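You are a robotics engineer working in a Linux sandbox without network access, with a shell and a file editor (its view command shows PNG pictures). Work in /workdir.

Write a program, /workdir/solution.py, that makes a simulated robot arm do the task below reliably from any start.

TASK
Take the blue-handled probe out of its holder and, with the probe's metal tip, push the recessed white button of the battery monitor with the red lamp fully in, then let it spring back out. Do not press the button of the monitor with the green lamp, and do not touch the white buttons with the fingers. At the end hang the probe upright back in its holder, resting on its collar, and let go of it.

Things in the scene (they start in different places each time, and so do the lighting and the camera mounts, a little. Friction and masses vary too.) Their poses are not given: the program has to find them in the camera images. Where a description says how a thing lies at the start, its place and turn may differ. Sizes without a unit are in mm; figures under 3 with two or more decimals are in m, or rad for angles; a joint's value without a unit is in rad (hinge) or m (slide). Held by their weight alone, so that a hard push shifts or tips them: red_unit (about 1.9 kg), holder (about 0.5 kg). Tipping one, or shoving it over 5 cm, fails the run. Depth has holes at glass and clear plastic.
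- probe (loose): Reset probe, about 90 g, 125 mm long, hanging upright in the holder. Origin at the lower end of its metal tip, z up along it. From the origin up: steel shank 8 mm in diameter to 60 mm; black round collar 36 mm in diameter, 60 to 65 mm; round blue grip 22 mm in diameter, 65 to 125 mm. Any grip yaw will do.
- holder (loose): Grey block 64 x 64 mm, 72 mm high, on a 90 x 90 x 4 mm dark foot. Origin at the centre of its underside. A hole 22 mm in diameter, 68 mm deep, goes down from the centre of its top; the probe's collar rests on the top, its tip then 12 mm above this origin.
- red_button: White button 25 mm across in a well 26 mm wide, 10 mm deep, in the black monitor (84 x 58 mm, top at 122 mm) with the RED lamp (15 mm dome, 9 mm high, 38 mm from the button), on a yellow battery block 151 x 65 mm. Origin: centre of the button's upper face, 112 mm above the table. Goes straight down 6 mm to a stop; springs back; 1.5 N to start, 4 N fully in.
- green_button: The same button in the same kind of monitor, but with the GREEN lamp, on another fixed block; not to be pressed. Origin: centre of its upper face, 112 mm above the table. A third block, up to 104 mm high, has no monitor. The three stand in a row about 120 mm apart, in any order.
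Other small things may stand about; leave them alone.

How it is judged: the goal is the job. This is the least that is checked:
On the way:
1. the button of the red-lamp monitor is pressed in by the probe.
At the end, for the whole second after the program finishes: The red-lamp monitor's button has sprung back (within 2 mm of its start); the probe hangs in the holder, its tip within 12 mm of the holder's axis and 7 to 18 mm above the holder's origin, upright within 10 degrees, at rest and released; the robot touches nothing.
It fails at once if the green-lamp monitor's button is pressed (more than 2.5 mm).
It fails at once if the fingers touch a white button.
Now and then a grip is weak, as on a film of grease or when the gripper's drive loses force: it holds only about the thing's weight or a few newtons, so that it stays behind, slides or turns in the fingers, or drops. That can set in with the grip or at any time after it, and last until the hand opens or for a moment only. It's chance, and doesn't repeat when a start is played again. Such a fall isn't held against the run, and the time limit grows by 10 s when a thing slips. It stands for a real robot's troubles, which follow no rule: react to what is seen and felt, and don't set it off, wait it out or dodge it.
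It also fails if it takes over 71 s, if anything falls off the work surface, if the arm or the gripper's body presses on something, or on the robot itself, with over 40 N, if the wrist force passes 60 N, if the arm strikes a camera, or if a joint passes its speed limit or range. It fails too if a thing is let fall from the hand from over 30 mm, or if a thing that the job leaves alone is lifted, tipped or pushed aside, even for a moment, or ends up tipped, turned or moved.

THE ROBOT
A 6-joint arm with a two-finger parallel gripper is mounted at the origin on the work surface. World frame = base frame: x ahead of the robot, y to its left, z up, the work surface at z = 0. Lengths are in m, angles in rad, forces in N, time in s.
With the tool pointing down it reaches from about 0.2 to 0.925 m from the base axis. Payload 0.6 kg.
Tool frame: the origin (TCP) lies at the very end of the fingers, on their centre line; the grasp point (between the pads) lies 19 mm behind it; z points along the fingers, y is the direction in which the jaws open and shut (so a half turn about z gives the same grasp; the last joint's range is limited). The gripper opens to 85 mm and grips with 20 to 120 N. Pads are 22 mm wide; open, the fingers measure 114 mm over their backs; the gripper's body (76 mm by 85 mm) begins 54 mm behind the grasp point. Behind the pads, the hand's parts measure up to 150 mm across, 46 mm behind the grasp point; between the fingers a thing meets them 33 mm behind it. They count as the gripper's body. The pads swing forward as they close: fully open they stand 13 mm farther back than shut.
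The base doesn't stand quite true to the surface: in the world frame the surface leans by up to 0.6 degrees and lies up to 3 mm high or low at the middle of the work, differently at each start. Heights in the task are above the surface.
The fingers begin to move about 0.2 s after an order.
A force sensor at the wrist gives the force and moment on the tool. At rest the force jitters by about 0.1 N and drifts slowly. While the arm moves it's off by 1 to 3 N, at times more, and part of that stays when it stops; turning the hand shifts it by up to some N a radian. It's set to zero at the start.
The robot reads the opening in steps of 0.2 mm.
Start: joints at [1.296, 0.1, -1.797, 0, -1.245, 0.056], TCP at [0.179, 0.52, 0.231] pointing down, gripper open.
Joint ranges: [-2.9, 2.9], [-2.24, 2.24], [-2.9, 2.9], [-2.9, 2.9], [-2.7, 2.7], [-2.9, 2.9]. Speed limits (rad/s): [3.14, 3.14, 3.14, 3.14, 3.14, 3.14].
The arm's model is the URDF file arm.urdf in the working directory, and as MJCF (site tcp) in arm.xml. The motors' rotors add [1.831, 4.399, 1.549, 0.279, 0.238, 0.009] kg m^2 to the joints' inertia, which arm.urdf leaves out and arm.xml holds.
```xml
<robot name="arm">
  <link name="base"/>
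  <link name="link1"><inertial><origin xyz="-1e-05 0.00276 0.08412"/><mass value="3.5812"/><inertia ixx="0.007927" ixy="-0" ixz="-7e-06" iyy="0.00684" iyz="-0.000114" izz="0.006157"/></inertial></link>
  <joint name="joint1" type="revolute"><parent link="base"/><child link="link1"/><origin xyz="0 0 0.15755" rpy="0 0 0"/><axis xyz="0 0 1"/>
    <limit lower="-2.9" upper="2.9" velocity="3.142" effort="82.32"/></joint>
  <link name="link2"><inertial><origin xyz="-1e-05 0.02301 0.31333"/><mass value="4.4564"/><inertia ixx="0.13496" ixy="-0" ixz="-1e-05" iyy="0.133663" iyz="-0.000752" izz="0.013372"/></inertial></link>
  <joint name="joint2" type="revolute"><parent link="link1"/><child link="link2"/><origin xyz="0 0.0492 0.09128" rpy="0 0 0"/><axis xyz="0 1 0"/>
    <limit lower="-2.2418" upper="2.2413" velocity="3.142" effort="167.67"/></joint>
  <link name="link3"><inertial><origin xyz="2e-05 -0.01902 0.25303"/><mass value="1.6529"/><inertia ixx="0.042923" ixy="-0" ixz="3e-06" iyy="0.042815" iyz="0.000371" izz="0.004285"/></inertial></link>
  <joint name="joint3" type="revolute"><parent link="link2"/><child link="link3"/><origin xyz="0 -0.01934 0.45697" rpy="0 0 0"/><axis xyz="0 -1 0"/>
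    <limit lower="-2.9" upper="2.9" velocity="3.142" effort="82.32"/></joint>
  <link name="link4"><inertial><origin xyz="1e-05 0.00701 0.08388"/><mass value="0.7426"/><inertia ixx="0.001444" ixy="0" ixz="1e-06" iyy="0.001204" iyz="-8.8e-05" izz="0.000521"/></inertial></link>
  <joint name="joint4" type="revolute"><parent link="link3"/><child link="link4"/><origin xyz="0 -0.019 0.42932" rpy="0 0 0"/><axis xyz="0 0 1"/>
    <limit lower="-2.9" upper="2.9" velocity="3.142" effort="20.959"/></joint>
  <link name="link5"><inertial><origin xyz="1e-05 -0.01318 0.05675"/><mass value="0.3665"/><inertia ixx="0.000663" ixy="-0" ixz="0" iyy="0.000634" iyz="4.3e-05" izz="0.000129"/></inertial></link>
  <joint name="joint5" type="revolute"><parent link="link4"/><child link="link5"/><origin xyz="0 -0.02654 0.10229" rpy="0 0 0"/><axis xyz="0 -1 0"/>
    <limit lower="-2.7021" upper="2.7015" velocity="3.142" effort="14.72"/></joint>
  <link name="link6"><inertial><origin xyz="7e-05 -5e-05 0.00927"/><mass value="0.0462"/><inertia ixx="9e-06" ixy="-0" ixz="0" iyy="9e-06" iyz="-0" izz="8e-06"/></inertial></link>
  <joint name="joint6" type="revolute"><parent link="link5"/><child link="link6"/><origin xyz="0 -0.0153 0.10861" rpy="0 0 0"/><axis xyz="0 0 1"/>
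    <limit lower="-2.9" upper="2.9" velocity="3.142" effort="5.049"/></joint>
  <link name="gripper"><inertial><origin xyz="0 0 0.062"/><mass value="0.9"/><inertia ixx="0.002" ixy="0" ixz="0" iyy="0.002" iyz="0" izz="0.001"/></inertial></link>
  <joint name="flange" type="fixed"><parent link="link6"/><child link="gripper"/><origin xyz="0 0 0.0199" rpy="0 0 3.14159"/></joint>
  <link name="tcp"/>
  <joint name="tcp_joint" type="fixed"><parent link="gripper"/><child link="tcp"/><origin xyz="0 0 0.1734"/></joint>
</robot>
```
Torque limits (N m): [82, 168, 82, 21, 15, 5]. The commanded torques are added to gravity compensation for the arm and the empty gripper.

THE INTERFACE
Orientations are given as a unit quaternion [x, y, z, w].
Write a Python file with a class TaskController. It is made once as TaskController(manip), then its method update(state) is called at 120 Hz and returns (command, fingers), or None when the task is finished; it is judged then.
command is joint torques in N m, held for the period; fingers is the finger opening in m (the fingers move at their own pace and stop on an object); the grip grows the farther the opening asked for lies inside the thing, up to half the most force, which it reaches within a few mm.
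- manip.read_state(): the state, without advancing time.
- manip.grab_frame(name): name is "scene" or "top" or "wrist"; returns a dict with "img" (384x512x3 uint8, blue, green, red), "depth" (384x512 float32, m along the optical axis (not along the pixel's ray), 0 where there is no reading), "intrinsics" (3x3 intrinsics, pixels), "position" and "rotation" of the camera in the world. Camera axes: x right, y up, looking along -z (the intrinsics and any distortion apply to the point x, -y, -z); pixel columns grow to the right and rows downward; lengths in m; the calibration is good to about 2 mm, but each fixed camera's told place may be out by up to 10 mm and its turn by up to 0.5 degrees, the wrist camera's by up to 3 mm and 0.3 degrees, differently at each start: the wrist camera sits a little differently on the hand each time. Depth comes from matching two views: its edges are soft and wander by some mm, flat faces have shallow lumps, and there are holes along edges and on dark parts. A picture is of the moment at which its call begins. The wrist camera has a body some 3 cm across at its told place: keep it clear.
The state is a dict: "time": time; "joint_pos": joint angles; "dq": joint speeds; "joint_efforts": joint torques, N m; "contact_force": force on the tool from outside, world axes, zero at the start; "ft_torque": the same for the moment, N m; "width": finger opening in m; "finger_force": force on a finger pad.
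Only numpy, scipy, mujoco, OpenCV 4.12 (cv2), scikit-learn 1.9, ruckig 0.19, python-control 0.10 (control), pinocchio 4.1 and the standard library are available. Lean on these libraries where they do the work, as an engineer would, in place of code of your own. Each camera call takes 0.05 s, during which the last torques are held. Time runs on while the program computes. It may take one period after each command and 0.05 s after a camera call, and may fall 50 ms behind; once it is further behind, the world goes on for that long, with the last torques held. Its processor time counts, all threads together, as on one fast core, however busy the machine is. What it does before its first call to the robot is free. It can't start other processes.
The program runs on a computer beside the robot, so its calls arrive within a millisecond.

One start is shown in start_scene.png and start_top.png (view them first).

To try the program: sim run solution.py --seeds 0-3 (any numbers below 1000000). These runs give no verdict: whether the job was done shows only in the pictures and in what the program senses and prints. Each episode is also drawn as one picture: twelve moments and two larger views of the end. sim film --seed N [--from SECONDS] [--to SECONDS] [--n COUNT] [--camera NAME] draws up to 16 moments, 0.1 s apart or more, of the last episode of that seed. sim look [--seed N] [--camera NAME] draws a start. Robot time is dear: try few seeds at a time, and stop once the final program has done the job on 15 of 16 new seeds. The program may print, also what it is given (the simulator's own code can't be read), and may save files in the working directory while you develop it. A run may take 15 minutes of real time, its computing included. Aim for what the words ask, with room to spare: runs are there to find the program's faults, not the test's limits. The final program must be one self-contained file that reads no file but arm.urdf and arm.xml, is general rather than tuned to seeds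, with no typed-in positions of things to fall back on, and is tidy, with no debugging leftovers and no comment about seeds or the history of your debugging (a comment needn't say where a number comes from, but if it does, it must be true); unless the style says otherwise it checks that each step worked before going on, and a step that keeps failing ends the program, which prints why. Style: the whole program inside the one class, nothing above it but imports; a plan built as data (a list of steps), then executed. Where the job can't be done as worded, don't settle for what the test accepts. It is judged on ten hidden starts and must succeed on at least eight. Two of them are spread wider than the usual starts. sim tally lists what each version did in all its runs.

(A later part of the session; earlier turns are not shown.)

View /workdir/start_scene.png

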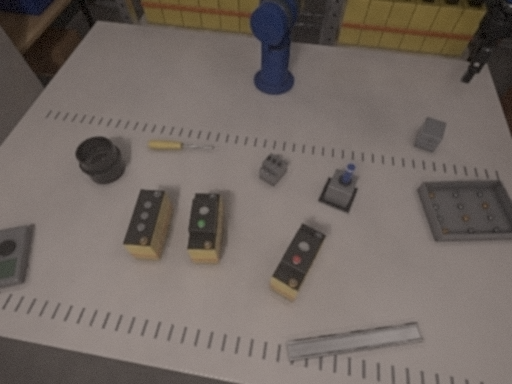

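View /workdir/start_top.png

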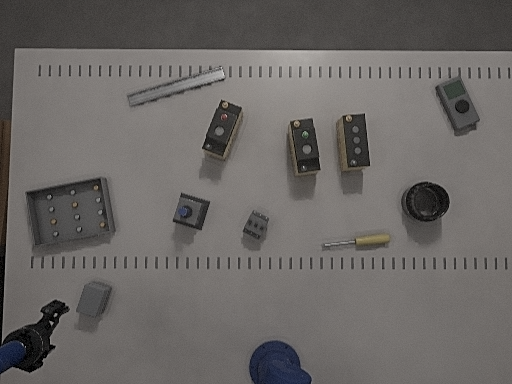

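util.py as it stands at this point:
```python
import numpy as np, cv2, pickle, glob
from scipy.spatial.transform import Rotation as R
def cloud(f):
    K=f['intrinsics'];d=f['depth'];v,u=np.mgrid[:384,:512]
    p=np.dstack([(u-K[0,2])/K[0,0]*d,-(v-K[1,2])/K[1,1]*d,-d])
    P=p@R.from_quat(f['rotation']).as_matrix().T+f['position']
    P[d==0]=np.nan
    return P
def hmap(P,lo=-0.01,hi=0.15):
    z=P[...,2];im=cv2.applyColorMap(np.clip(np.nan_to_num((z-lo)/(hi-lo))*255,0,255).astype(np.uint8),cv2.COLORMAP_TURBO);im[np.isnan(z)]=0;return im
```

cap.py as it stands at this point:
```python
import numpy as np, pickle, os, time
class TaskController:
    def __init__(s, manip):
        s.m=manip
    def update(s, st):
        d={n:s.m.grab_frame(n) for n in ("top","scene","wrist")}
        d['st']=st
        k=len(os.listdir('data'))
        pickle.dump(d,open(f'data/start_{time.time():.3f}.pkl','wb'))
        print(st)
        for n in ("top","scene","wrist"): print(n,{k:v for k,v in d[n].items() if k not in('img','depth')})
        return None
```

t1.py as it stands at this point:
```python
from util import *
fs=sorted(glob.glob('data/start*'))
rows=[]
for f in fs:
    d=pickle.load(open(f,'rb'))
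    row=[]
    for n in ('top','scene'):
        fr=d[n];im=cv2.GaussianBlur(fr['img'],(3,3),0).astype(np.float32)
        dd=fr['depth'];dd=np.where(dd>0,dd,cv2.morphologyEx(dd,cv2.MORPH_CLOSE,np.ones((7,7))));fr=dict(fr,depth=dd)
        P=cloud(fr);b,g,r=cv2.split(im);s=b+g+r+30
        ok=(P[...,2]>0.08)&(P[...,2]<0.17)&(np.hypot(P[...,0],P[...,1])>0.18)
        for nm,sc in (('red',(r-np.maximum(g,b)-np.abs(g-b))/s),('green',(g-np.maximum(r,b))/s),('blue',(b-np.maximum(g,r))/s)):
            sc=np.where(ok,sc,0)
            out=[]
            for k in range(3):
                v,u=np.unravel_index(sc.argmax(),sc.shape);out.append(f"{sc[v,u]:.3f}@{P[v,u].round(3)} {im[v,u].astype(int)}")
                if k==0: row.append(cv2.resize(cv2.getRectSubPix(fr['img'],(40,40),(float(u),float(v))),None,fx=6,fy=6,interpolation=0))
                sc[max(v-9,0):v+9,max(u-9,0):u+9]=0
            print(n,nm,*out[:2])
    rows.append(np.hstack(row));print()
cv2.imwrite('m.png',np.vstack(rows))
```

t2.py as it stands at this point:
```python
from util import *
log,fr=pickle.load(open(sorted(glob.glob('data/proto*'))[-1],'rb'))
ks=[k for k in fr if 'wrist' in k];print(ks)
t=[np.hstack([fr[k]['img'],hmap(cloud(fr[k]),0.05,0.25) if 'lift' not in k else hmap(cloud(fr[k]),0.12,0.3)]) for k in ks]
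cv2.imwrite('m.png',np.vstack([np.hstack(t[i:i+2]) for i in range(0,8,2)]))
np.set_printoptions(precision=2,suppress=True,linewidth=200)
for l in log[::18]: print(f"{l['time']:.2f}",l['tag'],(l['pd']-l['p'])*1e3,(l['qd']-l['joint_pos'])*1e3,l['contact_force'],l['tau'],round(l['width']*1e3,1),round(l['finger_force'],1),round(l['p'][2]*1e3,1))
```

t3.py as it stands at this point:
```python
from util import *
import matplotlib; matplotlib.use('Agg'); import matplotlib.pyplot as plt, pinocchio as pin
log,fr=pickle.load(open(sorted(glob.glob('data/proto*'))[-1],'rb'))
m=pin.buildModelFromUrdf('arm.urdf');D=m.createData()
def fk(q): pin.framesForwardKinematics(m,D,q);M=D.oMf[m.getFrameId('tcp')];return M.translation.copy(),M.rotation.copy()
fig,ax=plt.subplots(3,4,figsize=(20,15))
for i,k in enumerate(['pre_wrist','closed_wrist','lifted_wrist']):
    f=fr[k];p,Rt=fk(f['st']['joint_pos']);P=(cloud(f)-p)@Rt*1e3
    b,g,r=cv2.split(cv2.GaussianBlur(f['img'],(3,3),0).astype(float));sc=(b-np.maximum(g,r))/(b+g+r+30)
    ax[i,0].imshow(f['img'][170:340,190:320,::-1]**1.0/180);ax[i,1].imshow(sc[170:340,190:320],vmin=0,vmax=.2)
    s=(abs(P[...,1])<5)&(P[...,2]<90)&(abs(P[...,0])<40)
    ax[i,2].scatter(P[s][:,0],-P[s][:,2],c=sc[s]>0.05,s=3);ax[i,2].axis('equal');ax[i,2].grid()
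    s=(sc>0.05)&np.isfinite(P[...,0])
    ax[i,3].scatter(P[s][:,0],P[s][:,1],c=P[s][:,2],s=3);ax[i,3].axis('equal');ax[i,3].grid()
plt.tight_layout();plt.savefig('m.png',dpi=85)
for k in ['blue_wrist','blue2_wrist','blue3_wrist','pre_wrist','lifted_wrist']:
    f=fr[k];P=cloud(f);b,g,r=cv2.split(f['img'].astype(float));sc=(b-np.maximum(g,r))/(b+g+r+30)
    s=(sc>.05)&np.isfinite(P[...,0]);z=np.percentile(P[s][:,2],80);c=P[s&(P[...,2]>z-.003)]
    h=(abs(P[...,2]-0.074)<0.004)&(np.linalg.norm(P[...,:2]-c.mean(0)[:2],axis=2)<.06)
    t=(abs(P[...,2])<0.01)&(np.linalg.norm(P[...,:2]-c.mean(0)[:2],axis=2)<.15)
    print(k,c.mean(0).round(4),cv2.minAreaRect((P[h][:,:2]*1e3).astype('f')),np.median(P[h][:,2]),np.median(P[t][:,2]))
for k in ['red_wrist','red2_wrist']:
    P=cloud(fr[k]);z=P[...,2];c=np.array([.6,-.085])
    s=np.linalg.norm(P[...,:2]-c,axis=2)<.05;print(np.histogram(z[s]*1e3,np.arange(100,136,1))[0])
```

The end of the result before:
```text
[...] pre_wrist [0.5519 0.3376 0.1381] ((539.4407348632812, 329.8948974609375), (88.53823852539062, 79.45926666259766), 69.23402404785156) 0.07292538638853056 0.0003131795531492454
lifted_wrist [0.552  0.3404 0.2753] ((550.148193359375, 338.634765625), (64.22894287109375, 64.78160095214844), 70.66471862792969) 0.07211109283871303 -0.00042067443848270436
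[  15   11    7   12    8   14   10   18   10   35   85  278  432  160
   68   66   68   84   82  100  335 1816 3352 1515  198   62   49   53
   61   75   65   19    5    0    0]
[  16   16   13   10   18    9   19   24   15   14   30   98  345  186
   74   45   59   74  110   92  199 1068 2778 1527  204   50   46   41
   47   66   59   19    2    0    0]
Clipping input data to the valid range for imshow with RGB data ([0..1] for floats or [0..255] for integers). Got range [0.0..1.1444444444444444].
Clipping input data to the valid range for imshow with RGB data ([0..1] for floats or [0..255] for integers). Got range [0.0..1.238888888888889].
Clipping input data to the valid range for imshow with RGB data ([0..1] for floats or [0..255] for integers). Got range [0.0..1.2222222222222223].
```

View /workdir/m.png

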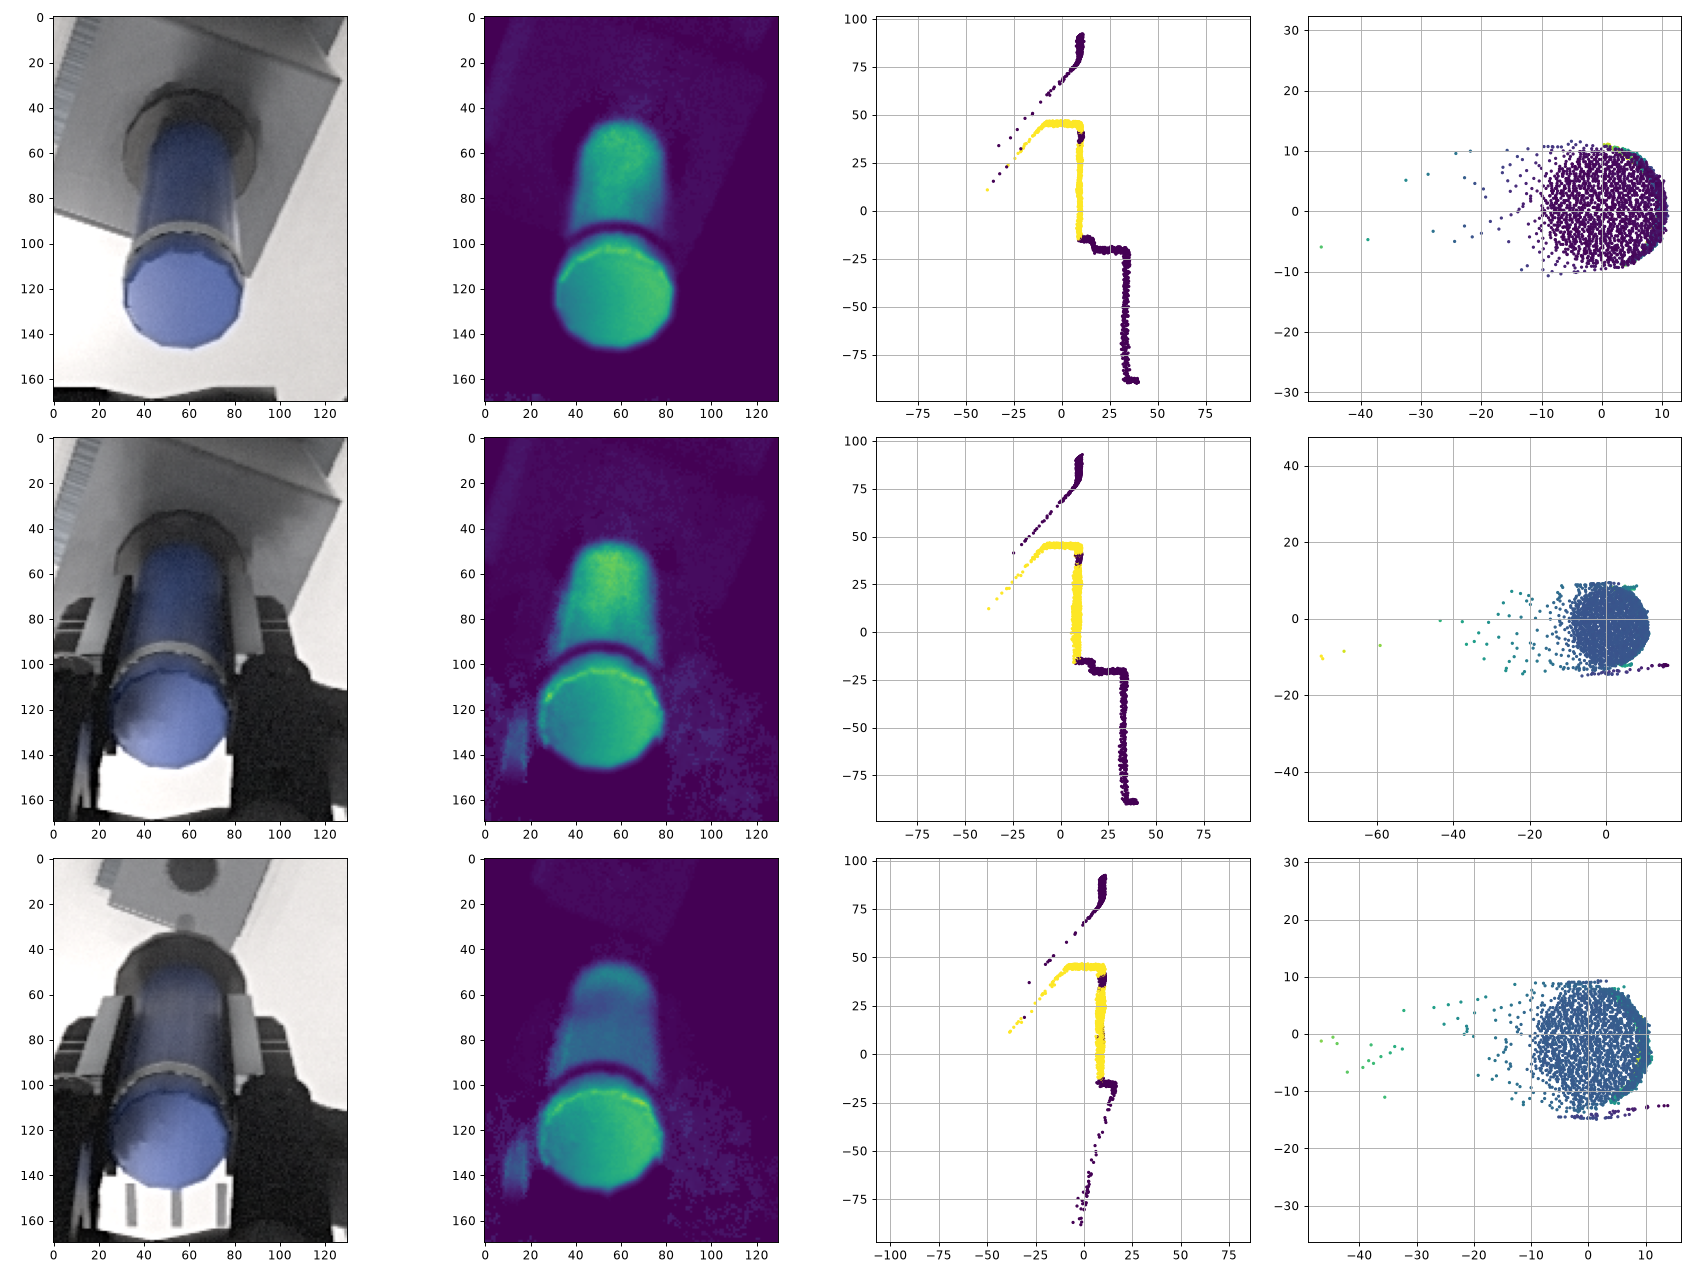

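```bash
cd /workdir; cat > solution.py <<'E'
from collections import Counter, deque
from itertools import product
from types import SimpleNamespace

import cv2
import numpy as np
import pinocchio as pin
import ruckig
from scipy.interpolate import CubicSpline
from scipy.optimize import least_squares
from scipy.spatial.transform import Rotation


class TaskController:
    """Presses the red-lamp monitor's button with the probe, then hangs the probe up again.

    make_plan() lists the steps that remain and execute() runs them. A step is a generator that
    yields once per control period and raises Failed if its check does not hold; the plan is then
    made anew from where the probe is. A probe pose is a pair (tip, axis from tip to grip).
    Units are m, rad, N and s.
    """

    class Failed(Exception):
        """A step did not have the effect it should have had."""

    # The things.
    PROBE_LENGTH, GRIP_START, COLLAR_START = 0.125, 0.065, 0.060
    GRIP_RADIUS, COLLAR_RADIUS, SHANK_RADIUS = 0.0107, 0.018, 0.004
    HOLDER_HEIGHT, HOLDER_WIDTH, HOLE_RADIUS = 0.072, 0.064, 0.011
    MONITOR_HEIGHT, LAMP_HEIGHT, LAMP_TO_BUTTON = 0.122, 0.131, 0.038
    WELL_RADIUS, WELL_DEPTH, BUTTON_TRAVEL = 0.013, 0.010, 0.006

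    # The robot.
    PERIOD = 1 / 120
    ROTOR_INERTIA = (1.831, 4.399, 1.549, 0.279, 0.238, 0.009)
    TORQUE_LIMIT = np.array([82.0, 168.0, 82.0, 21.0, 15.0, 5.0])
    PALM_DEPTH, PAD_HALF_WIDTH = 0.052, 0.011
    # Boxes round the hand in the tool frame, as (x range, y range, z range).
    HAND_BOXES = (
        ((-0.011, 0.011), (0.011, 0.033), (-0.038, 0.0)),       # fingertips, at NARROW or less
        ((-0.011, 0.011), (-0.033, -0.011), (-0.038, 0.0)),
        ((-0.018, 0.018), (-0.050, 0.050), (-0.055, -0.038)),   # finger linkages
        ((-0.020, 0.020), (-0.075, 0.075), (-0.120, -0.055)),
        ((-0.038, 0.038), (-0.043, 0.043), (-0.175, -0.073)),   # body
        ((0.038, 0.095), (-0.025, 0.025), (-0.175, -0.125)),    # camera
        ((-0.050, 0.050), (-0.070, 0.070), (-0.350, -0.175)),   # wrist
    )

    # Choices.
    UP = np.array([0.0, 0.0, 1.0])
    DOWN = np.diag([1.0, -1.0, -1.0])       # tool pointing down, camera on the +x side
    BANDWIDTH = np.array([25.0, 25.0, 25.0, 30.0, 30.0, 35.0])
    WIDE, OPEN, NARROW, SHUT = 0.085, 0.055, 0.036, 0.008       # finger openings
    GRIP_DEPTH = 0.045                      # how far the TCP reaches down the probe's grip
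    CARRY_HEIGHT, LOOK_HEIGHT, TURN_HEIGHT = 0.160, 0.190, 0.300
    PRESS_FORCE, SEAT_FORCE, BUMP_FORCE = 8.0, 3.0, 15.0
    MAP_CELL, MAP_CELLS = 0.004, 550        # height map, centred on the robot's base
    MAX_TRIES = 4

    def __init__(self, manip):
        self.manip = manip
        self.model = pin.buildModelFromUrdf("arm.urdf")
        self.model.armature[:] = self.ROTOR_INERTIA
        self.model.gravity.setZero()        # the robot compensates gravity by itself
        self.data = self.model.createData()
        self.tcp = self.model.getFrameId("tcp")
        self.hand_points = np.vstack([self.box_surface(box) for box in self.HAND_BOXES])
        self.well_template, self.holder_templates = self.make_templates()

        self.state = None
        self.forces = deque(maxlen=4)
        self.q_ref, self.dq_ref, self.ddq_ref = None, np.zeros(6), np.zeros(6)
        self.integral = np.zeros(6)
        self.in_contact = False
        self.fingers = self.WIDE

        self.red_lamp = self.green_lamp = self.probe_sighting = None
        self.table = self.obstacles = None
        self.button = self.hole = None      # centres of the well's and the hole's mouths
        self.probe = self.held = None       # probe pose in the world, and in the tool frame
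        self.probe_is = "in holder"         # or "in hand", "lost", "lying"
        self.pressed = False
        self.program = self.execute()

    # ---------------------------------------------------------------- plan

    def make_plan(self):
        """The steps that remain, as a list of (name, action)."""
        look = [("survey the table", self.survey),
                ("find the red monitor's button", self.find_button)]
        take = [("find the probe in its holder", self.find_hanging_probe),
                ("grip the probe", self.grip_from_above),
                ("lift the probe out", self.lift_out)]
        press = [("carry the probe to the button", self.carry_to_button),
                 ("push the button in", self.push_button),
                 ("let the button spring back", self.let_button_out)]
        hang = [("carry the probe to the holder", self.carry_to_holder),
                ("lower the probe onto its collar", self.lower_into_holder),
                ("let go of the probe", self.let_go),
                ("check that the probe hangs", self.check_hanging)]

        if self.probe_is == "lost":
            return [("search for the probe", self.search_for_probe)]
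        plan = []
        if self.probe_is == "lying":
            plan += [("pick up the fallen probe", self.pick_up_fallen)]
        if self.probe_is != "in holder":
            plan += hang
        if not self.pressed:
            plan += (look if self.button is None else []) + take + press + hang
        return plan

    def execute(self):
        failures = Counter()
        while plan := self.make_plan():
            for name, action in plan:
                try:
                    yield from action()
                except self.Failed as why:
                    failures[name] += 1
                    print(f"{self.time:5.1f} s  could not {name}: {why}")
                    if failures[name] >= self.MAX_TRIES:
                        print(f"Giving up: '{name}' failed {failures[name]} times.")
                        return
                    break
        print(f"{self.time:5.1f} s  done: the button was pressed and the probe hangs in its holder")

    def require(self, condition, why):
        if not condition:
            raise self.Failed(why)

    # --------------------------------------------------------------- steps

    def survey(self):
        """Rough places of the lamps and the probe, and a height map, from the fixed cameras."""
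        views = []
        for camera in ("scene", "top"):
            views.append((yield from self.look(camera, settle=0.0)))
        self.red_lamp = self.find_colour(views, "red", 0.100, 0.155)
        self.green_lamp = self.find_colour(views, "green", 0.100, 0.155)
        self.probe_sighting = self.find_colour(views, "blue", 0.100, 0.165)
        self.require(self.red_lamp is not None, "no red lamp in sight")
        self.require(self.probe_sighting is not None, "no blue grip in sight")
        yield
        points = views[-1].points[views[-1].solid]
        self.table = self.fit_table(points)
        yield
        self.obstacles = self.height_map(points, above=0.014)

    def find_button(self):
        """The well is the round recess at the known distance from the red lamp."""
        yield from self.travel([*(self.red_lamp[:2] - [0.065, 0.0]), self.LOOK_HEIGHT], self.DOWN)
        view = yield from self.look()
        near = np.linalg.norm(view.points - self.red_lamp, axis=2) < 0.05
        red = view.solid & near & (self.colour(view, "red") > 0.07)
        self.require(red.sum() > 40, "no red lamp under the wrist camera")
        lamp = np.median(view.points[red], axis=0)
        top = self.face_height(view, lamp - 0.006 * self.UP, radius=0.03, spread=0.007)
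        self.require(top is not None and abs(top - self.MONITOR_HEIGHT) < 0.015,
                     "the red lamp is not on a monitor")
        score, button = self.match_face(view, [*lamp[:2], top], [self.well_template],
                                        self.LAMP_TO_BUTTON - 0.006, self.LAMP_TO_BUTTON + 0.006)
        self.require(score > 0.5, f"no well beside the red lamp (match {score:.2f})")
        self.button = button

    def find_hanging_probe(self):
        self.fingers = self.OPEN
        rough = self.probe_sighting if self.hole is None else self.hole
        yield from self.travel([*(rough[:2] - [0.025, 0.0]), self.LOOK_HEIGHT], self.DOWN)
        self.probe_is = "lost"
        yield from self.measure_probe_and_holder(rough)
        self.require(self.hangs(self.probe), "it does not hang in the holder")
        self.probe_is = "in holder"

    def grip_from_above(self):
        tip, axis = self.probe
        grasp = tip + (self.PROBE_LENGTH - self.GRIP_DEPTH) * axis
        yield from self.move(grasp + (self.GRIP_DEPTH + 0.015) * self.UP)
        yield from self.move(grasp, speed=0.12)
        yield from self.close_on_probe()

    def lift_out(self):
        """A probe that slides in the fingers already here is put back and gripped again."""
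        before = self.held
        yield from self.rise(speed=0.2)
        yield from self.measure_held()
        slid = np.linalg.norm(self.held[0] - before[0])
        self.require(slid < 0.004, f"it slid {1000 * slid:.0f} mm in the fingers")

    def carry_to_button(self):
        yield from self.carry(self.button, self.DOWN)
        yield from self.measure_held()
        tip, axis = self.held
        self.require((tip + self.PROBE_LENGTH * axis)[2] < -0.012 and -axis[2] > np.cos(0.3),
                     "it has slid or turned too far in the fingers to push with")

    def push_button(self):
        """Pushes to the stop, far enough even if the probe slides back to the palm on the way."""
        rotation = self.upright(self.DOWN)
        yield from self.move(self.tip_at(self.button + 0.004 * self.UP, rotation), rotation, 0.15)
        stop = self.button - (self.WELL_DEPTH + self.BUTTON_TRAVEL) * self.UP
        slack = max(0.0, self.PALM_DEPTH - self.PROBE_LENGTH + self.held[0][2])
        felt = yield from self.touch(self.tip_at(stop - (slack + 0.008) * self.UP, rotation),
                                     self.PRESS_FORCE)
        yield from self.measure_held()
        short = self.probe[0][2] - stop[2]
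        aside = np.linalg.norm(self.probe[0][:2] - stop[:2])
        print(f"{self.time:5.1f} s  tip {1000 * short:+.1f} mm from the button's stop, "
              f"{1000 * aside:.1f} mm from its centre")
        if not (felt and abs(short) < 0.003 and aside < self.WELL_RADIUS):
            self.button = None
            raise self.Failed("the tip did not reach the stop" if felt else "no stop was felt")

    def let_button_out(self):
        yield from self.move(self.pose()[0] + 0.02 * self.UP, speed=0.05, bump=np.inf)
        self.pressed = True
        yield from self.rise(speed=0.2)
        view = yield from self.measure_held()
        rest = self.button - self.WELL_DEPTH * self.UP
        face = self.face_height(view, rest, radius=0.009, spread=0.009)
        self.pressed = face is None or rest[2] - face < 0.003
        self.require(self.pressed, "the button stays in")

    def carry_to_holder(self):
        if self.tip_height() < self.hole[2] - 0.005 and self.over_hole():
            return
        yield from self.rise(speed=0.2)
        rotation = yield from self.choose_hanging_rotation()
        yield from self.carry(self.hole, rotation)
        view = yield from self.measure_held()
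        self.measure_holder(view, self.hole)

    def lower_into_holder(self):
        rotation = self.upright(self.pose()[1])
        seat = self.hole - self.COLLAR_START * self.UP
        if self.tip_height() > self.hole[2] - 0.005:
            mouth = self.tip_at(self.hole, rotation)
            yield from self.move(mouth + 0.006 * self.UP, rotation, speed=0.2)
            blocked = yield from self.touch(mouth - 0.008 * self.UP, 2 * self.SEAT_FORCE, 0.03)
            self.require(not blocked, "the tip missed the hole")
            yield from self.move(self.tip_at(seat + 0.006 * self.UP, rotation), speed=0.12)
        sink = self.tip_height() - seat[2] + 0.005
        yield from self.touch(self.pose()[0] - sink * self.UP, self.SEAT_FORCE)
        yield from self.measure_held()
        self.require(self.hangs(self.probe), "the collar does not rest on the holder")

    def let_go(self):
        self.probe_is = "lost"      # until it has been seen hanging
        yield from self.open_fingers(self.OPEN)
        position, rotation = self.pose()
        yield from self.move(position - 0.05 * rotation[:, 2], speed=0.15)

    def check_hanging(self):
        yield from self.travel([*(self.hole[:2] - [0.025, 0.0]), self.LOOK_HEIGHT], self.DOWN)
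        yield from self.measure_probe_and_holder(self.hole)
        self.require(self.hangs(self.probe), "it does not hang upright on its collar")
        self.probe_is = "in holder"

    def search_for_probe(self):
        """Finds the probe from afar, then measures it from close by once it lies still."""
        yield from self.open_fingers(self.WIDE)
        yield from self.travel([*self.pose()[0][:2], self.TURN_HEIGHT], self.DOWN)
        views = []
        for camera in ("wrist", "scene", "top"):
            views.append((yield from self.look(camera)))
        rough = self.find_colour(views, "blue", -0.02, 0.24)
        if rough is None:
            yield from self.travel(self.home, self.DOWN)
            raise self.Failed("no blue grip in sight")
        height = max(self.LOOK_HEIGHT, rough[2] + 0.06)
        yield from self.travel([*(rough[:2] - [0.05, 0.0]), height], self.DOWN)
        for _ in range(8):
            earlier = self.probe
            view = yield from self.look()
            self.probe = yield from self.measure_free_probe(view, rough)
            rough = self.probe[0] + 0.095 * self.probe[1]
            if earlier is not None and np.linalg.norm(self.probe[0] - earlier[0]) < 0.003:
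                break
        else:
            raise self.Failed("it does not come to rest")
        if self.hole is None:
            self.measure_holder(view, self.probe[0] + self.COLLAR_START * self.UP)
        self.require(self.hole is not None, "its holder is not in sight")
        self.probe_is = "in holder" if self.hangs(self.probe) else "lying"
        if self.probe_is == "lying":
            yield from self.remap([views[0], view])

    def pick_up_fallen(self):
        self.probe_is = "lost"
        position, rotation = yield from self.choose_fallen_grasp()
        self.fingers = self.NARROW
        yield from self.travel([*position[:2], max(self.LOOK_HEIGHT, position[2] + 0.07)], rotation)
        yield from self.move(position + 0.025 * self.UP, speed=0.2)
        if (yield from self.touch(position, 2 * self.SEAT_FORCE, speed=0.03)):
            self.require(self.pose()[0][2] - position[2] < 0.006, "the hand met something")
            yield from self.move(self.pose()[0] + 0.003 * self.UP, bump=np.inf)
        yield from self.close_on_probe()
        yield from self.rise(speed=0.15)
        yield from self.measure_held()

    # ------------------------------------------------------ handling the probe

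    def open_fingers(self, opening):
        self.fingers = opening
        is_open = yield from self.wait(1.5, lambda: self.state["width"] > opening - 0.004)
        self.require(is_open, "the fingers do not open")

    def close_on_probe(self):
        self.fingers = self.SHUT
        yield from self.wait(1.2, lambda: self.state["finger_force"] > 30.0)
        width, force = self.state["width"], self.state["finger_force"]
        self.probe_is = "lost"
        self.require(abs(width - 2 * self.GRIP_RADIUS) < 0.004 and force > 15.0,
                     f"the fingers stand at {1000 * width:.0f} mm with {force:.0f} N")
        position, rotation = self.pose()
        self.held = (rotation.T @ (self.probe[0] - position), rotation.T @ self.probe[1])
        self.probe_is = "in hand"
        yield from self.measure_held(settle=0.1)

    def dropped(self):
        return self.probe_is == "in hand" and self.state["width"] < 1.4 * self.GRIP_RADIUS

    def require_held(self, seen=True):
        if self.dropped() or not seen:
            self.probe_is = "lost"
            raise self.Failed("the probe has slipped out of the fingers")

    def tip_height(self):
        position, rotation = self.pose()
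        return (position + rotation @ self.held[0])[2]

    def tip_at(self, point, rotation):
        """The TCP position that puts the held probe's tip at the point."""
        return point - rotation @ self.held[0]

    def upright(self, rotation):
        """The hand rotation nearest to the given one that holds the probe upright."""
        return pin.Quaternion.FromTwoVectors(rotation @ self.held[1], self.UP).matrix() @ rotation

    def over_hole(self):
        position, rotation = self.pose()
        return np.linalg.norm((position + rotation @ self.held[0] - self.hole)[:2]) < self.HOLE_RADIUS

    def hangs(self, probe):
        offset = probe[0] + self.COLLAR_START * self.UP - self.hole
        return (np.linalg.norm(offset[:2]) < self.HOLE_RADIUS and abs(offset[2]) < 0.005
                and probe[1][2] > np.cos(np.radians(7)))

    def rise(self, speed):
        """Straight up until the fingers, and the probe if it is held, clear everything."""
        position = self.pose()[0]
        lowest = min(position[2], self.tip_height()) if self.probe_is == "in hand" else position[2]
        if lowest < self.CARRY_HEIGHT - 0.002:
            yield from self.move(position + (self.CARRY_HEIGHT - lowest) * self.UP, speed=speed,
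                                 bump=2 * self.BUMP_FORCE)

    def carry(self, target, rotation):
        """Brings the tip above the target, over as little as a falling probe could harm."""
        goal = self.tip_at(np.r_[target[:2], self.CARRY_HEIGHT], rotation)
        start, current = self.pose()
        if self.angle(current, rotation) > 0.35:
            yield from self.travel(goal, rotation)
            return
        side = np.cross(self.UP, goal - start)
        s = np.linspace(0, 1, 40)
        risk = 2.0 * cv2.blur(np.float32(self.obstacles > 0), (31, 31))

        def cost(bend):
            path = self.curve(start, goal, bend, s)[:, :2]
            rate = 0.5 + risk[self.cells(path)] + 100.0 * (np.abs(np.hypot(*path.T) - 0.55) > 0.27)
            if self.green_lamp is not None:
                rate += 5.0 * (np.linalg.norm(path - self.green_lamp[:2], axis=1) < 0.085)
            return rate[1:] @ np.linalg.norm(np.diff(path, axis=0), axis=1)

        bend = min((k * side for k in np.linspace(-0.8, 0.8, 9)), key=cost)
        yield from self.move(goal, rotation, speed=0.35, bend=bend)

    def choose_hanging_rotation(self):
        """A hand rotation that holds the probe upright, in reach and clear of the holder's neighbours."""
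        nominal = self.upright(self.DOWN)
        if self.angle(nominal, self.DOWN) < 0.3:
            return nominal
        options = []
        for yaw in np.radians(np.arange(0, 360, 20)):
            rotation = pin.exp3(yaw * self.UP) @ nominal
            seated = self.tip_at(self.hole - self.COLLAR_START * self.UP, rotation)
            room = self.clearance(seated, rotation, spare=self.hole)
            q = self.reachable(seated, rotation) if room > 0.01 else None
            if q is not None:
                options.append((np.abs(q - self.q_ref).max() - 30 * min(room, 0.04), yaw, rotation))
            yield
        self.require(options, "no room for the hand beside the holder")
        return min(options)[-1]

    def choose_fallen_grasp(self):
        """A grasp across the grip that clears the surroundings, leaning towards the probe's top."""
        tip, axis = self.probe
        under = np.cross(axis, np.cross(-self.UP, axis)) if axis[2] < 0.98 else np.cross(axis, [0, 1, 0])
        under /= np.linalg.norm(under)
        rolls = (0, 15, -15, 30, -30) if axis[2] < 0.7 else range(-180, 180, 30)
        options = []
        for lean, roll, flip in product((0, 25, 45, 60, 75, 90), rolls, (1, -1)):
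            lean, roll = np.radians([lean, roll])
            across = pin.exp3(roll * axis) @ under
            z = np.sin(lean) * across - np.cos(lean) * axis
            y = flip * np.cross(across, axis)
            rotation = np.column_stack([np.cross(y, z), y, z])
            if z[2] > -0.5:
                continue
            for along, depth in product((0.097, 0.110), (0.019, 0.013, 0.008, 0.003)):
                bite = depth * np.sin(lean) + self.PAD_HALF_WIDTH * np.cos(lean)
                position = tip + along * axis + depth * z
                if bite > 0.0075 and self.clearance(position, rotation) > 0.003:
                    camera_low = rotation[2, 0] < -0.1
                    cost = lean + 0.7 * abs(roll) + 0.4 * camera_low - 40 * min(bite, 0.012)
                    options.append((cost, len(options), position, rotation))
                    break
            yield
        for *_, position, rotation in sorted(options):
            if self.reachable(position, rotation) is not None:
                return position, rotation
            yield
        raise self.Failed("it lies where the fingers cannot get round it")

    # ---------------------------------------------------------- perception

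    def look(self, camera="wrist", settle=0.2):
        """A picture with a world point for each pixel; `solid` leaves out holes and smeared edges."""
        yield from self.wait(settle)
        hand = self.forward(self.manip.read_state()["joint_pos"])
        frame = self.manip.grab_frame(camera)
        depth, intrinsics = frame["depth"], frame["intrinsics"]
        window = np.ones((3, 3), np.uint8)
        step = cv2.dilate(depth, window) - cv2.erode(np.where(depth > 0, depth, np.float32(9)), window)
        solid = (depth > 0) & (step < 0.05 * depth)
        depth = np.where(depth > 0, depth, cv2.morphologyEx(depth, cv2.MORPH_CLOSE, np.ones((7, 7))))
        to_world = Rotation.from_quat(frame["rotation"]).as_matrix() @ self.DOWN @ np.linalg.inv(intrinsics)
        rows, columns = np.indices(depth.shape, np.float32)
        points = cv2.transform(cv2.merge([columns * depth, rows * depth, depth]),
                               np.column_stack([to_world, frame["position"]]))
        image = cv2.GaussianBlur(frame["img"], (3, 3), 0).astype(np.float32)
        sample = image[::8, ::8].reshape(-1, 3) + 1
        sample = sample[sample.sum(axis=1) >= np.median(sample.sum(axis=1))]
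        tint = np.median(sample / sample.mean(axis=1, keepdims=True), axis=0)
        yield
        return SimpleNamespace(points=points, solid=solid, image=image / tint, hand=hand,
                               origin=frame["position"], to_pixel=np.linalg.inv(to_world))

    @staticmethod
    def colour(view, name):
        """How strongly each pixel has the colour, whatever its brightness."""
        blue, green, red = cv2.split(view.image)
        if name == "red":       # orange and yellow count against it
            excess = red - np.maximum(green, blue) - np.abs(green - blue)
        elif name == "green":
            excess = green - np.maximum(red, blue)
        else:
            excess = blue - np.maximum(red, green)
        return excess / (blue + green + red + 30)

    def find_colour(self, views, name, low, high):
        """The spot between two heights with most of the colour in all the views together."""
        spots = []
        for view in views:
            x, y, z = cv2.split(view.points)
            score = self.colour(view, name)
            mask = (score > 0.045) & (z > low) & (z < high) & (np.abs(np.hypot(x, y) - 0.575) < 0.425)
            count, labels, stats, _ = cv2.connectedComponentsWithStats(np.uint8(mask))
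            labels, points, score = labels[mask], view.points[mask], score[mask]
            for label in range(1, count):
                if stats[label, cv2.CC_STAT_AREA] >= 5:
                    own = labels == label
                    spots.append((np.median(points[own], axis=0), score[own].max() * min(own.sum(), 30)))
        if not spots:
            return None
        places, weights = map(np.array, zip(*spots))
        together = np.linalg.norm(places[:, None] - places, axis=2) < 0.05
        group = together[np.argmax(together @ weights)]
        return np.average(places[group], axis=0, weights=weights[group])

    def make_templates(self):
        """Plan views at 1 mm a pixel: +1 on a top face and -1 where it must fall away."""
        x, y = np.mgrid[-54:55, -54:55] / 1000
        radius = np.hypot(x, y)
        well = np.where(radius < self.WELL_RADIUS, -1, radius < self.WELL_RADIUS + 0.006)
        holders = []
        for yaw in np.radians(np.arange(0, 90, 4)):
            cos, sin = np.cos(yaw), np.sin(yaw)
            outside = np.maximum(abs(cos * x + sin * y), abs(cos * y - sin * x)) - self.HOLDER_WIDTH / 2
            face = (outside < 0) & (radius > self.HOLE_RADIUS)
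            holders.append(np.float32(np.where(face, 1, -1) * (outside < 0.006)))
        return np.float32(well), holders

    @staticmethod
    def face_height(view, point, radius, spread):
        """Height of the level face seen round the point, or None."""
        offset = view.points - np.float32(point)
        near = (view.solid & (np.hypot(offset[..., 0], offset[..., 1]) < radius)
                & (np.abs(offset[..., 2]) < spread))
        return float(np.median(view.points[near][:, 2])) if near.sum() > 30 else None

    @staticmethod
    def match_face(view, centre, templates, nearest, farthest):
        """Score (1 at best) and place of the best template on the level face through `centre`."""
        x, y = np.mgrid[-85:86, -85:86] / 1000
        plane = np.dstack([x, y, np.zeros_like(x)]) + centre
        pixels = (plane - view.origin) @ view.to_pixel.T
        heights = np.where(view.solid, view.points[..., 2] - np.float32(centre[2]), np.float32(1))
        heights = cv2.remap(heights, np.float32(pixels[..., :2] / pixels[..., 2:]), None,
                            cv2.INTER_NEAREST, borderValue=1.0)
        face = np.float32(np.abs(heights) < 0.003) - np.float32(heights < -0.005)
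        scores = np.max([cv2.filter2D(face, -1, template, borderType=cv2.BORDER_CONSTANT)
                         / np.abs(template).sum() for template in templates], axis=0)
        scores[(np.hypot(x, y) < nearest) | (np.hypot(x, y) > farthest)] = -1
        return scores.max(), plane[scores > scores.max() - 0.005].mean(axis=0)

    def measure_holder(self, view, rough):
        """Updates the hole's place if enough of the holder's top is in view."""
        top = self.face_height(view, rough, radius=0.04, spread=0.008)
        if top is not None:
            score, hole = self.match_face(view, [*rough[:2], top], self.holder_templates, 0.0, 0.03)
            if score > 0.55:
                self.hole = hole

    def measure_probe_and_holder(self, rough):
        view = yield from self.look()
        self.probe = yield from self.measure_free_probe(view, np.r_[rough[:2], self.HOLDER_HEIGHT + 0.04])
        self.measure_holder(view, self.probe[0] + self.COLLAR_START * self.probe[1])
        self.require(self.hole is not None, "no holder is seen under the probe")

    def blue_points(self, view):
        blue = cv2.erode(np.uint8(self.colour(view, "blue") > 0.04), np.ones((3, 3), np.uint8))
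        return view.points[view.solid & (blue > 0)].astype(float)

    def measure_free_probe(self, view, rough):
        """Pose of the probe whose grip is near `rough`; the collar and shank tell its ends apart."""
        points = self.blue_points(view)
        points = points[np.linalg.norm(points - rough, axis=1) < 0.075]
        self.require(len(points) > 60, "no blue grip under the wrist camera")
        fits = []
        for guess in (self.UP, np.linalg.eigh(np.cov(points.T))[1][:, -1]):
            yield
            fits.append(self.fit_grip(points, guess if guess[2] > 0 else -guess))
        share, tip, axis = max(fits, key=lambda fit: fit[0])
        self.require(share > 0.6, "what is blue there has not the shape of the grip")
        if axis[2] > 0.9:
            return tip, axis
        yield
        around = view.points[view.solid]
        around = around[np.linalg.norm(around - np.float32(rough), axis=1) < 0.15]

        def support(pose):
            along, radial = self.along_and_radial(around, *pose)
            collar = (along > 0.057) & (along < 0.069) & (radial > 0.013) & (radial < 0.020)
            shank = (along > 0.0) & (along < 0.057) & (radial < self.SHANK_RADIUS + 0.002)
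            raised = around[:, 2] > pose[0][2] + along * pose[1][2] - 0.004
            return np.sum((collar | shank) & raised)

        return max((tip, axis), (tip + (self.PROBE_LENGTH + self.GRIP_START) * axis, -axis), key=support)

    def measure_held(self, settle=0.15):
        """Measures how the probe sits in the fingers now, and returns the view."""
        view = yield from self.look(settle=settle)
        position, rotation = view.hand
        points = (self.blue_points(view) - position) @ rotation
        points = points[(np.abs(points[:, 1]) < 0.015) & (np.linalg.norm(points, axis=1) < 0.075)]
        self.require_held(seen=len(points) > 60)
        share, tip, axis = self.fit_grip(points, self.held[1], in_fingers=True)
        self.require(share > 0.5, "its pose in the fingers cannot be made out")
        self.held = tip, axis
        self.probe = position + rotation @ tip, rotation @ axis
        yield
        return view

    @staticmethod
    def along_and_radial(points, origin, axis):
        along = (points - origin) @ axis
        return along, np.linalg.norm(points - origin - along[:, None] * axis, axis=1)

    def fit_grip(self, points, guess, in_fingers=False):
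        """Fits the grip's cylinder. Returns the share of points on it, the tip and the axis."""
        points = points[::max(1, len(points) // 400)]
        basis = pin.Quaternion.FromTwoVectors(self.UP, guess).matrix()
        half = (self.PROBE_LENGTH - self.GRIP_START) / 2
        centre = points.mean(axis=0)
        centre += (np.percentile((points - centre) @ guess, 97) - half) * guess

        def axis_of(x):
            axis = basis @ [x[3], x[4], 1.0]
            return axis / np.linalg.norm(axis)

        def distances(x):
            along, radial = self.along_and_radial(points, x[:3], axis_of(x))
            return np.maximum(np.abs(along) - half, radial - self.GRIP_RADIUS)

        x = np.r_[centre, 0.0, 0.0]
        for loss, scale in (("soft_l1", 0.002), ("cauchy", 0.0007)):
            x = least_squares(distances, x, loss=loss, f_scale=scale, x_scale=[0.01] * 3 + [0.3] * 2,
                              ftol=1e-3, max_nfev=15).x
        axis = axis_of(x)
        if in_fingers:      # the flat pads keep it square to the jaws
            axis = axis * [1, 0, 1] / np.hypot(axis[0], axis[2])
        return np.mean(np.abs(distances(x)) < 0.0015), x[:3] - (self.GRIP_START + half) * axis, axis

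    # ---------------------------------------------------------- height map

    @staticmethod
    def fit_table(points):
        """Coefficients of the surface z = a x + b y + c."""
        points = points[(np.abs(points[:, 2]) < 0.03) & (np.hypot(points[:, 0], points[:, 1]) < 0.85)][::23]
        terms = np.column_stack([points[:, :2], np.ones(len(points))])
        keep = np.ones(len(points), bool)
        for _ in range(4):
            plane = np.linalg.lstsq(terms[keep], points[keep, 2], rcond=None)[0]
            error = np.abs(terms @ plane - points[:, 2])
            keep = error < 3 * np.median(error[keep])
        return plane

    def above_table(self, points):
        return points[:, 2] - points[:, :2] @ self.table[:2] - self.table[2]

    def cells(self, points):
        index = np.int32(points[:, :2] / self.MAP_CELL + self.MAP_CELLS / 2)
        return tuple(np.clip(index, 0, self.MAP_CELLS - 1).T)

    def height_map(self, points, above):
        """Heights over the surface of what stands on it; anything taller than the task's things is the robot."""
        heights = self.above_table(points)
        keep = (heights > above) & (heights < self.LAMP_HEIGHT + 0.02)
        grid = np.zeros((self.MAP_CELLS, self.MAP_CELLS), np.float32)
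        np.maximum.at(grid, self.cells(points[keep]), np.float32(heights[keep]))
        return grid

    def remap(self, views):
        """Renews the map with what the wrist camera sees, leaving out the fallen probe."""
        for view in views:
            points = view.points[view.solid & (view.points[..., 2] < self.LAMP_HEIGHT + 0.02)]
            self.table = self.fit_table(points)
            yield
            seen = np.zeros(self.obstacles.shape, bool)
            seen[self.cells(points)] = True
            along, radial = self.along_and_radial(points, *self.probe)
            probe = (np.abs(along - self.PROBE_LENGTH / 2) < 0.07) & (radial < self.COLLAR_RADIUS + 0.003)
            yield
            self.obstacles[seen] = self.height_map(points[~probe], above=0.006)[seen]
            yield
        self.obstacles = cv2.medianBlur(self.obstacles, 3)

    def clearance(self, position, rotation, spare=None):
        """Least height of the hand over the map, leaving out the parts just over the point `spare`."""
        points = self.hand_points @ rotation.T + position
        if spare is not None:
            points = points[np.linalg.norm(points[:, :2] - spare[:2], axis=1) > 0.06]
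        rows, columns = self.cells(points)
        row, column = max(rows.min() - 1, 0), max(columns.min() - 1, 0)
        grown = cv2.dilate(self.obstacles[row:rows.max() + 2, column:columns.max() + 2], np.ones((3, 3)))
        return np.min(self.above_table(points) - grown[rows - row, columns - column])

    @staticmethod
    def box_surface(box):
        axes = [np.linspace(low, high, int((high - low) / 0.011) + 2) for low, high in box]
        points = np.array(list(product(*axes)))
        return points[np.isclose(points[:, :, None], box).any(axis=(1, 2))]

    # ---------------------------------------------------------- kinematics

    def forward(self, q):
        pin.framesForwardKinematics(self.model, self.data, q)
        frame = self.data.oMf[self.tcp]
        return frame.translation.copy(), frame.rotation.copy()

    def pose(self):
        """The commanded position and rotation of the tool."""
        return self.forward(self.q_ref)

    @staticmethod
    def angle(first, second):
        return np.linalg.norm(pin.log3(first.T @ second))

    def inverse(self, position, rotation, q):
        """Joint angles for the pose, by Newton's method from q, or None."""
        for _ in range(25):
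            at, turned = self.forward(q)
            error = np.concatenate([position - at, pin.log3(rotation @ turned.T)])
            if np.abs(error).max() < 1e-6:
                return q
            jacobian = pin.computeFrameJacobian(self.model, self.data, q, self.tcp, pin.LOCAL_WORLD_ALIGNED)
            step = np.linalg.solve(jacobian.T @ jacobian + 1e-6 * np.eye(6), jacobian.T @ error)
            q = q + step / max(1.0, np.abs(step).max() / 0.5)
        return None

    def in_range(self, q, margin):
        return q is not None and np.all(np.abs(q) < self.model.upperPositionLimit - margin)

    def solve(self, position, rotation):
        """Joint angles for the pose with the elbow up and the wrist bent as at the start, or None."""
        azimuth = np.arctan2(position[1], position[0])
        for twist in (0.0, 1.3, -1.3):
            q = np.array([azimuth, 0.5, -1.7, twist, -1.1, 0.0])
            turn = self.forward(q)[1].T @ rotation
            q[5] = np.arctan2(turn[1, 0] - turn[0, 1], turn[0, 0] + turn[1, 1])
            q = self.inverse(position, rotation, q)
            if q is not None:
                q = (q + np.pi) % (2 * np.pi) - np.pi
                if self.in_range(q, 0.15) and q[2] < 0 and q[4] < -0.25:
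                    return q
        return None

    def reachable(self, position, rotation):
        """Joint angles high above the pose, if the hand can come straight down to it, or None."""
        high = q = self.solve(np.r_[position[:2], self.TURN_HEIGHT], rotation)
        for z in np.linspace(self.TURN_HEIGHT, position[2], 6):
            q = None if q is None else self.inverse(np.r_[position[:2], z], rotation, q)
            if not self.in_range(q, 0.15) or q[4] > -0.25:
                return None
        return high

    # -------------------------------------------------------------- motion

    @property
    def time(self):
        return self.state["time"]

    @property
    def force(self):
        return np.mean(self.forces, axis=0)

    def wait(self, seconds, until=lambda: False):
        end = self.time + seconds
        while self.time < end and not until():
            yield
        return until()

    @staticmethod
    def curve(start, goal, bend, s):
        return start + np.outer(s, goal - start) + np.outer(2 * s * (1 - s), bend)

    def travel(self, position, rotation):
        """Goes to a pose above the things; large turns of the hand are made high up, in joint space."""
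        yield from self.rise(speed=0.2)
        if self.angle(self.pose()[1], rotation) > 0.35:
            goal = self.solve(np.r_[position[:2], self.TURN_HEIGHT], rotation)
            self.require(goal is not None, "the place is out of reach")
            if self.pose()[0][2] < self.TURN_HEIGHT - 0.08:
                yield from self.move([*self.pose()[0][:2], self.TURN_HEIGHT])
            yield from self.follow(np.linspace(self.q_ref, goal, 8), 0.5, self.BUMP_FORCE)
        yield from self.move(position, rotation, speed=0.5)

    def move(self, position, rotation=None, speed=0.3, bend=(0, 0, 0), bump=BUMP_FORCE, until=None):
        """Moves the tool along a line, or a curve bent to one side. True if `until` ended it."""
        start, turned = self.pose()
        turn = np.zeros(3) if rotation is None else pin.log3(rotation @ turned.T)
        s = np.linspace(0, 1, 5 + int(np.linalg.norm(position - start) / 0.04))
        path = [self.q_ref]
        for share, point in zip(s[1:], self.curve(start, position, bend, s[1:])):
            path.append(self.inverse(point, pin.exp3(share * turn) @ turned, path[-1]))
            self.require(self.in_range(path[-1], 0.05) and np.abs(path[-1] - path[-2]).max() < 0.7,
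                         "the path leaves the arm's reach")
        return (yield from self.follow(np.array(path), speed, bump, until))

    def touch(self, position, force, speed=0.02):
        """Creeps to the position. True if it was stopped by pushing down with that force."""
        yield from self.wait(0.1)
        zero = self.force[2]
        self.in_contact = yield from self.move(position, speed=speed, bump=3 * self.BUMP_FORCE,
                                               until=lambda: self.force[2] - zero > force)
        return self.in_contact

    def follow(self, path, speed, bump, until=None):
        """Runs along joint waypoints, braking if the probe drops, the hand bumps, or `until` holds."""
        intervals = len(path) - 1
        spline = CubicSpline(np.linspace(0, 1, len(path)), path)
        positions = [self.forward(q)[0] for q in path]
        length = max(intervals * np.linalg.norm(np.diff(positions, axis=0), axis=1).max(), 1e-4)
        sweep = max(intervals * np.abs(np.diff(path, axis=0)).max(), 1e-4)
        acceleration = min(1.5 / length, 4.0 / sweep)
        timing, now, wish = ruckig.Ruckig(1, self.PERIOD), ruckig.OutputParameter(1), ruckig.InputParameter(1)
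        wish.current_position, wish.target_position = [0.0], [1.0]
        wish.max_velocity = [min(speed / length, 1.5 / sweep)]
        wish.max_acceleration, wish.max_jerk = [acceleration], [8 * acceleration]

        self.in_contact = False
        zero, stopped, bumped, result = self.force, False, False, ruckig.Result.Working
        while result == ruckig.Result.Working:
            bumped |= np.linalg.norm(self.force - zero) > bump
            if not stopped and (bumped or self.dropped() or (until and until())):
                stopped = True
                wish.control_interface = ruckig.ControlInterface.Velocity
                wish.max_acceleration, wish.max_jerk = [2 * acceleration], [60 * acceleration]
            result = timing.update(wish, now)
            now.pass_to_input(wish)
            s, rate, change = now.new_position[0], now.new_velocity[0], now.new_acceleration[0]
            self.q_ref, self.dq_ref = spline(s), spline(s, 1) * rate
            self.ddq_ref = spline(s, 1) * change + spline(s, 2) * rate ** 2
            yield
        self.dq_ref, self.ddq_ref = np.zeros(6), np.zeros(6)
        self.in_contact = bumped
        self.require_held()
        self.require(not bumped, "the hand bumped into something")
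        return stopped

    def torques(self):
        """Computed torque with a bounded integral, which rests while the tool is held against something."""
        q = self.state["joint_pos"]
        error, rate_error = self.q_ref - q, self.dq_ref - self.state["dq"]
        spring = self.BANDWIDTH ** 2 * error
        if not self.in_contact:
            self.integral += 5.0 * self.PERIOD * pin.rnea(self.model, self.data, q, np.zeros(6), spring)
            self.integral = np.clip(self.integral, -0.1 * self.TORQUE_LIMIT, 0.1 * self.TORQUE_LIMIT)
        acceleration = self.ddq_ref + spring + 1.8 * self.BANDWIDTH * rate_error
        torques = pin.rnea(self.model, self.data, q, self.dq_ref, acceleration) + self.integral
        return np.clip(torques, -self.TORQUE_LIMIT, self.TORQUE_LIMIT)

    def update(self, state):
        self.state = state
        self.forces.append(state["contact_force"])
        if self.q_ref is None:
            self.q_ref = np.array(state["joint_pos"])
            self.home = self.pose()[0]
        try:
            next(self.program)
        except StopIteration:
            return None
        return self.torques(), self.fingers
E
cat > mkdev.py <<'E'
import sys
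src=open('solution.py').read().replace('class TaskController:','class Base:')
src+='''
import pickle, time as _t
class TaskController(Base):
    def __init__(s,manip):
        s.log=[];s.frames=[];s.step=''
        class M:
            def read_state(m): return manip.read_state()
            def grab_frame(m,n):
                st=manip.read_state();f=manip.grab_frame(n);s.frames.append(dict(f,name=n,st=st,step=s.step));return f
        super().__init__(M())
    def make_plan(s):
        def wrap(n,a):
            def g():
                s.step=n
                yield from a()
                f=lambda v:None if v is None else (np.array(v)*1e3).round(1).tolist()
                print(f"  [{s.time:5.2f}] {n}: F={s.force.round(1)} held={f(s.held)} tip={f(s.probe and s.probe[0])} hole={f(s.hole)} btn={f(s.button)}")
            return n,g
        return [wrap(*x) for x in super().make_plan()]
    def match_face(s,*a):
        r=Base.match_face(*a);print('     match',round(float(r[0]),2));return r
    def update(s,st):
        t=_t.process_time()
        try: r=super().update(st)
        except Exception:
            pickle.dump((s.log,s.frames),open(f'data/run_{_t.time():.3f}.pkl','wb'));raise
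        s.log.append(dict(st,step=s.step,p=s.forward(st['joint_pos'])[0],pd=s.pose()[0],cpu=_t.process_time()-t,moving=bool(s.dq_ref.any())))
        if r is None:
            n=f'data/run_{_t.time():.3f}.pkl';print(n);pickle.dump((s.log,s.frames),open(n,'wb'))
        return r
'''
if len(sys.argv)>1: src+=open(sys.argv[1]).read()
open('dev.py','w').write(src)
E
cat > t4.py <<'E'
from util import *
import time
from solution import TaskController as T
class M:
    def read_state(s): return s.f['st']
    def grab_frame(s,n): return s.f
def run(g):
    try:
        while True: next(g)
    except StopIteration as e: return e.value
m=M();c=T(m);c.wait=lambda *a:iter(())
def use(f): m.f=f;c.state=f['st'];c.q_ref=f['st']['joint_pos']
np.set_printoptions(precision=4,suppress=True)
if __name__=='__main__':
  print(len(c.hand_points))
  for fn in sorted(glob.glob('data/start*')):
    d=pickle.load(open(fn,'rb'));m.f=d;m.grab_frame=lambda n:d[n];t=time.time();run(c.survey());print(c.red_lamp,c.green_lamp,c.probe_sighting,c.table,time.time()-t)
  del m.grab_frame
  log,fr=pickle.load(open(sorted(glob.glob('data/proto*'))[-1],'rb'))
  c.travel=lambda *a:iter(())
  for k in('red_wrist','red2_wrist'):
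    use(fr[k]);c.red_lamp=np.array([.62,-.09,.12]);t=time.time();run(c.find_button());print(c.button,time.time()-t)
  for k in('blue_wrist','blue2_wrist','blue3_wrist','pre_wrist'):
    use(fr[k]);c.hole=None;t=time.time();run(c.measure_probe_and_holder(np.array([.545,.348,.13])));print(c.probe,c.hole,time.time()-t)
  for k in('closed_wrist','lifted_wrist'):
    use(fr[k]);c.held=(np.zeros(3),-c.UP);t=time.time();v=run(c.measure_held());print(c.held,time.time()-t);c.measure_holder(v,c.hole);print(c.hole)
E
OMP_NUM_THREADS=1 python t4.py
```

```text
2188
[ 0.6515 -0.147   0.1204] [0.6148 0.0358 0.123 ] [0.5343 0.2299 0.1201] [ 0.0089 -0.0022 -0.0042] 0.7281374931335449
[ 0.6346 -0.1162  0.1201] [ 0.5147 -0.2104  0.1175] [0.5512 0.2292 0.1192] [ 0.0055  0.0087 -0.0025] 0.09490275382995605
[ 0.6189 -0.0898  0.1195] [0.6385 0.0669 0.1197] [0.5506 0.3399 0.1196] [-0.0109  0.0077  0.0012] 0.1508653163909912
[0.7217 0.146  0.1369] [ 0.6478 -0.0838  0.136 ] [0.4466 0.233  0.1261] [-0.0014  0.0079  0.0131] 0.15750741958618164
[ 0.6387 -0.2726  0.125 ] [ 0.6456 -0.1181  0.129 ] [0.628  0.305  0.1215] [-0.0087 -0.0013  0.0021] 0.09465289115905762
[ 0.5525 -0.0392  0.1207] [ 0.6119 -0.2161  0.1209] [0.4787 0.2563 0.12  ] [-0.0008  0.0098 -0.0039] 0.10050201416015625
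[ 0.5821 -0.0864  0.1223] 0.5626864433288574
[ 0.5816 -0.0865  0.1225] 0.05881619453430176
(array([0.5476, 0.337 , 0.0126]), array([ 0.0249, -0.0007,  0.9997])) [0.551  0.3391 0.0723] 0.4139740467071533
Traceback (most recent call last):
  File "/workdir/t4.py", line 24, in <module>
    use(fr[k]);c.hole=None;t=time.time();run(c.measure_probe_and_holder(np.array([.545,.348,.13])));print(c.probe,c.hole,time.time()-t)
                                         ~~~^^^^^^^^^^^^^^^^^^^^^^^^^^^^^^^^^^^^^^^^^^^^^^^^^^^^^^^
  File "/workdir/t4.py", line 9, in run
    while True: next(g)
                ~~~~^^^
  File "/workdir/solution.py", line 529, in measure_probe_and_holder
    self.require(self.hole is not None, "no holder is seen under the probe")
    ~~~~~~~~~~~~^^^^^^^^^^^^^^^^^^^^^^^^^^^^^^^^^^^^^^^^^^^^^^^^^^^^^^^^^^^^
  File "/workdir/solution.py", line 130, in require
    raise self.Failed(why)
solution.TaskController.Failed: no holder is seen under the probe
```

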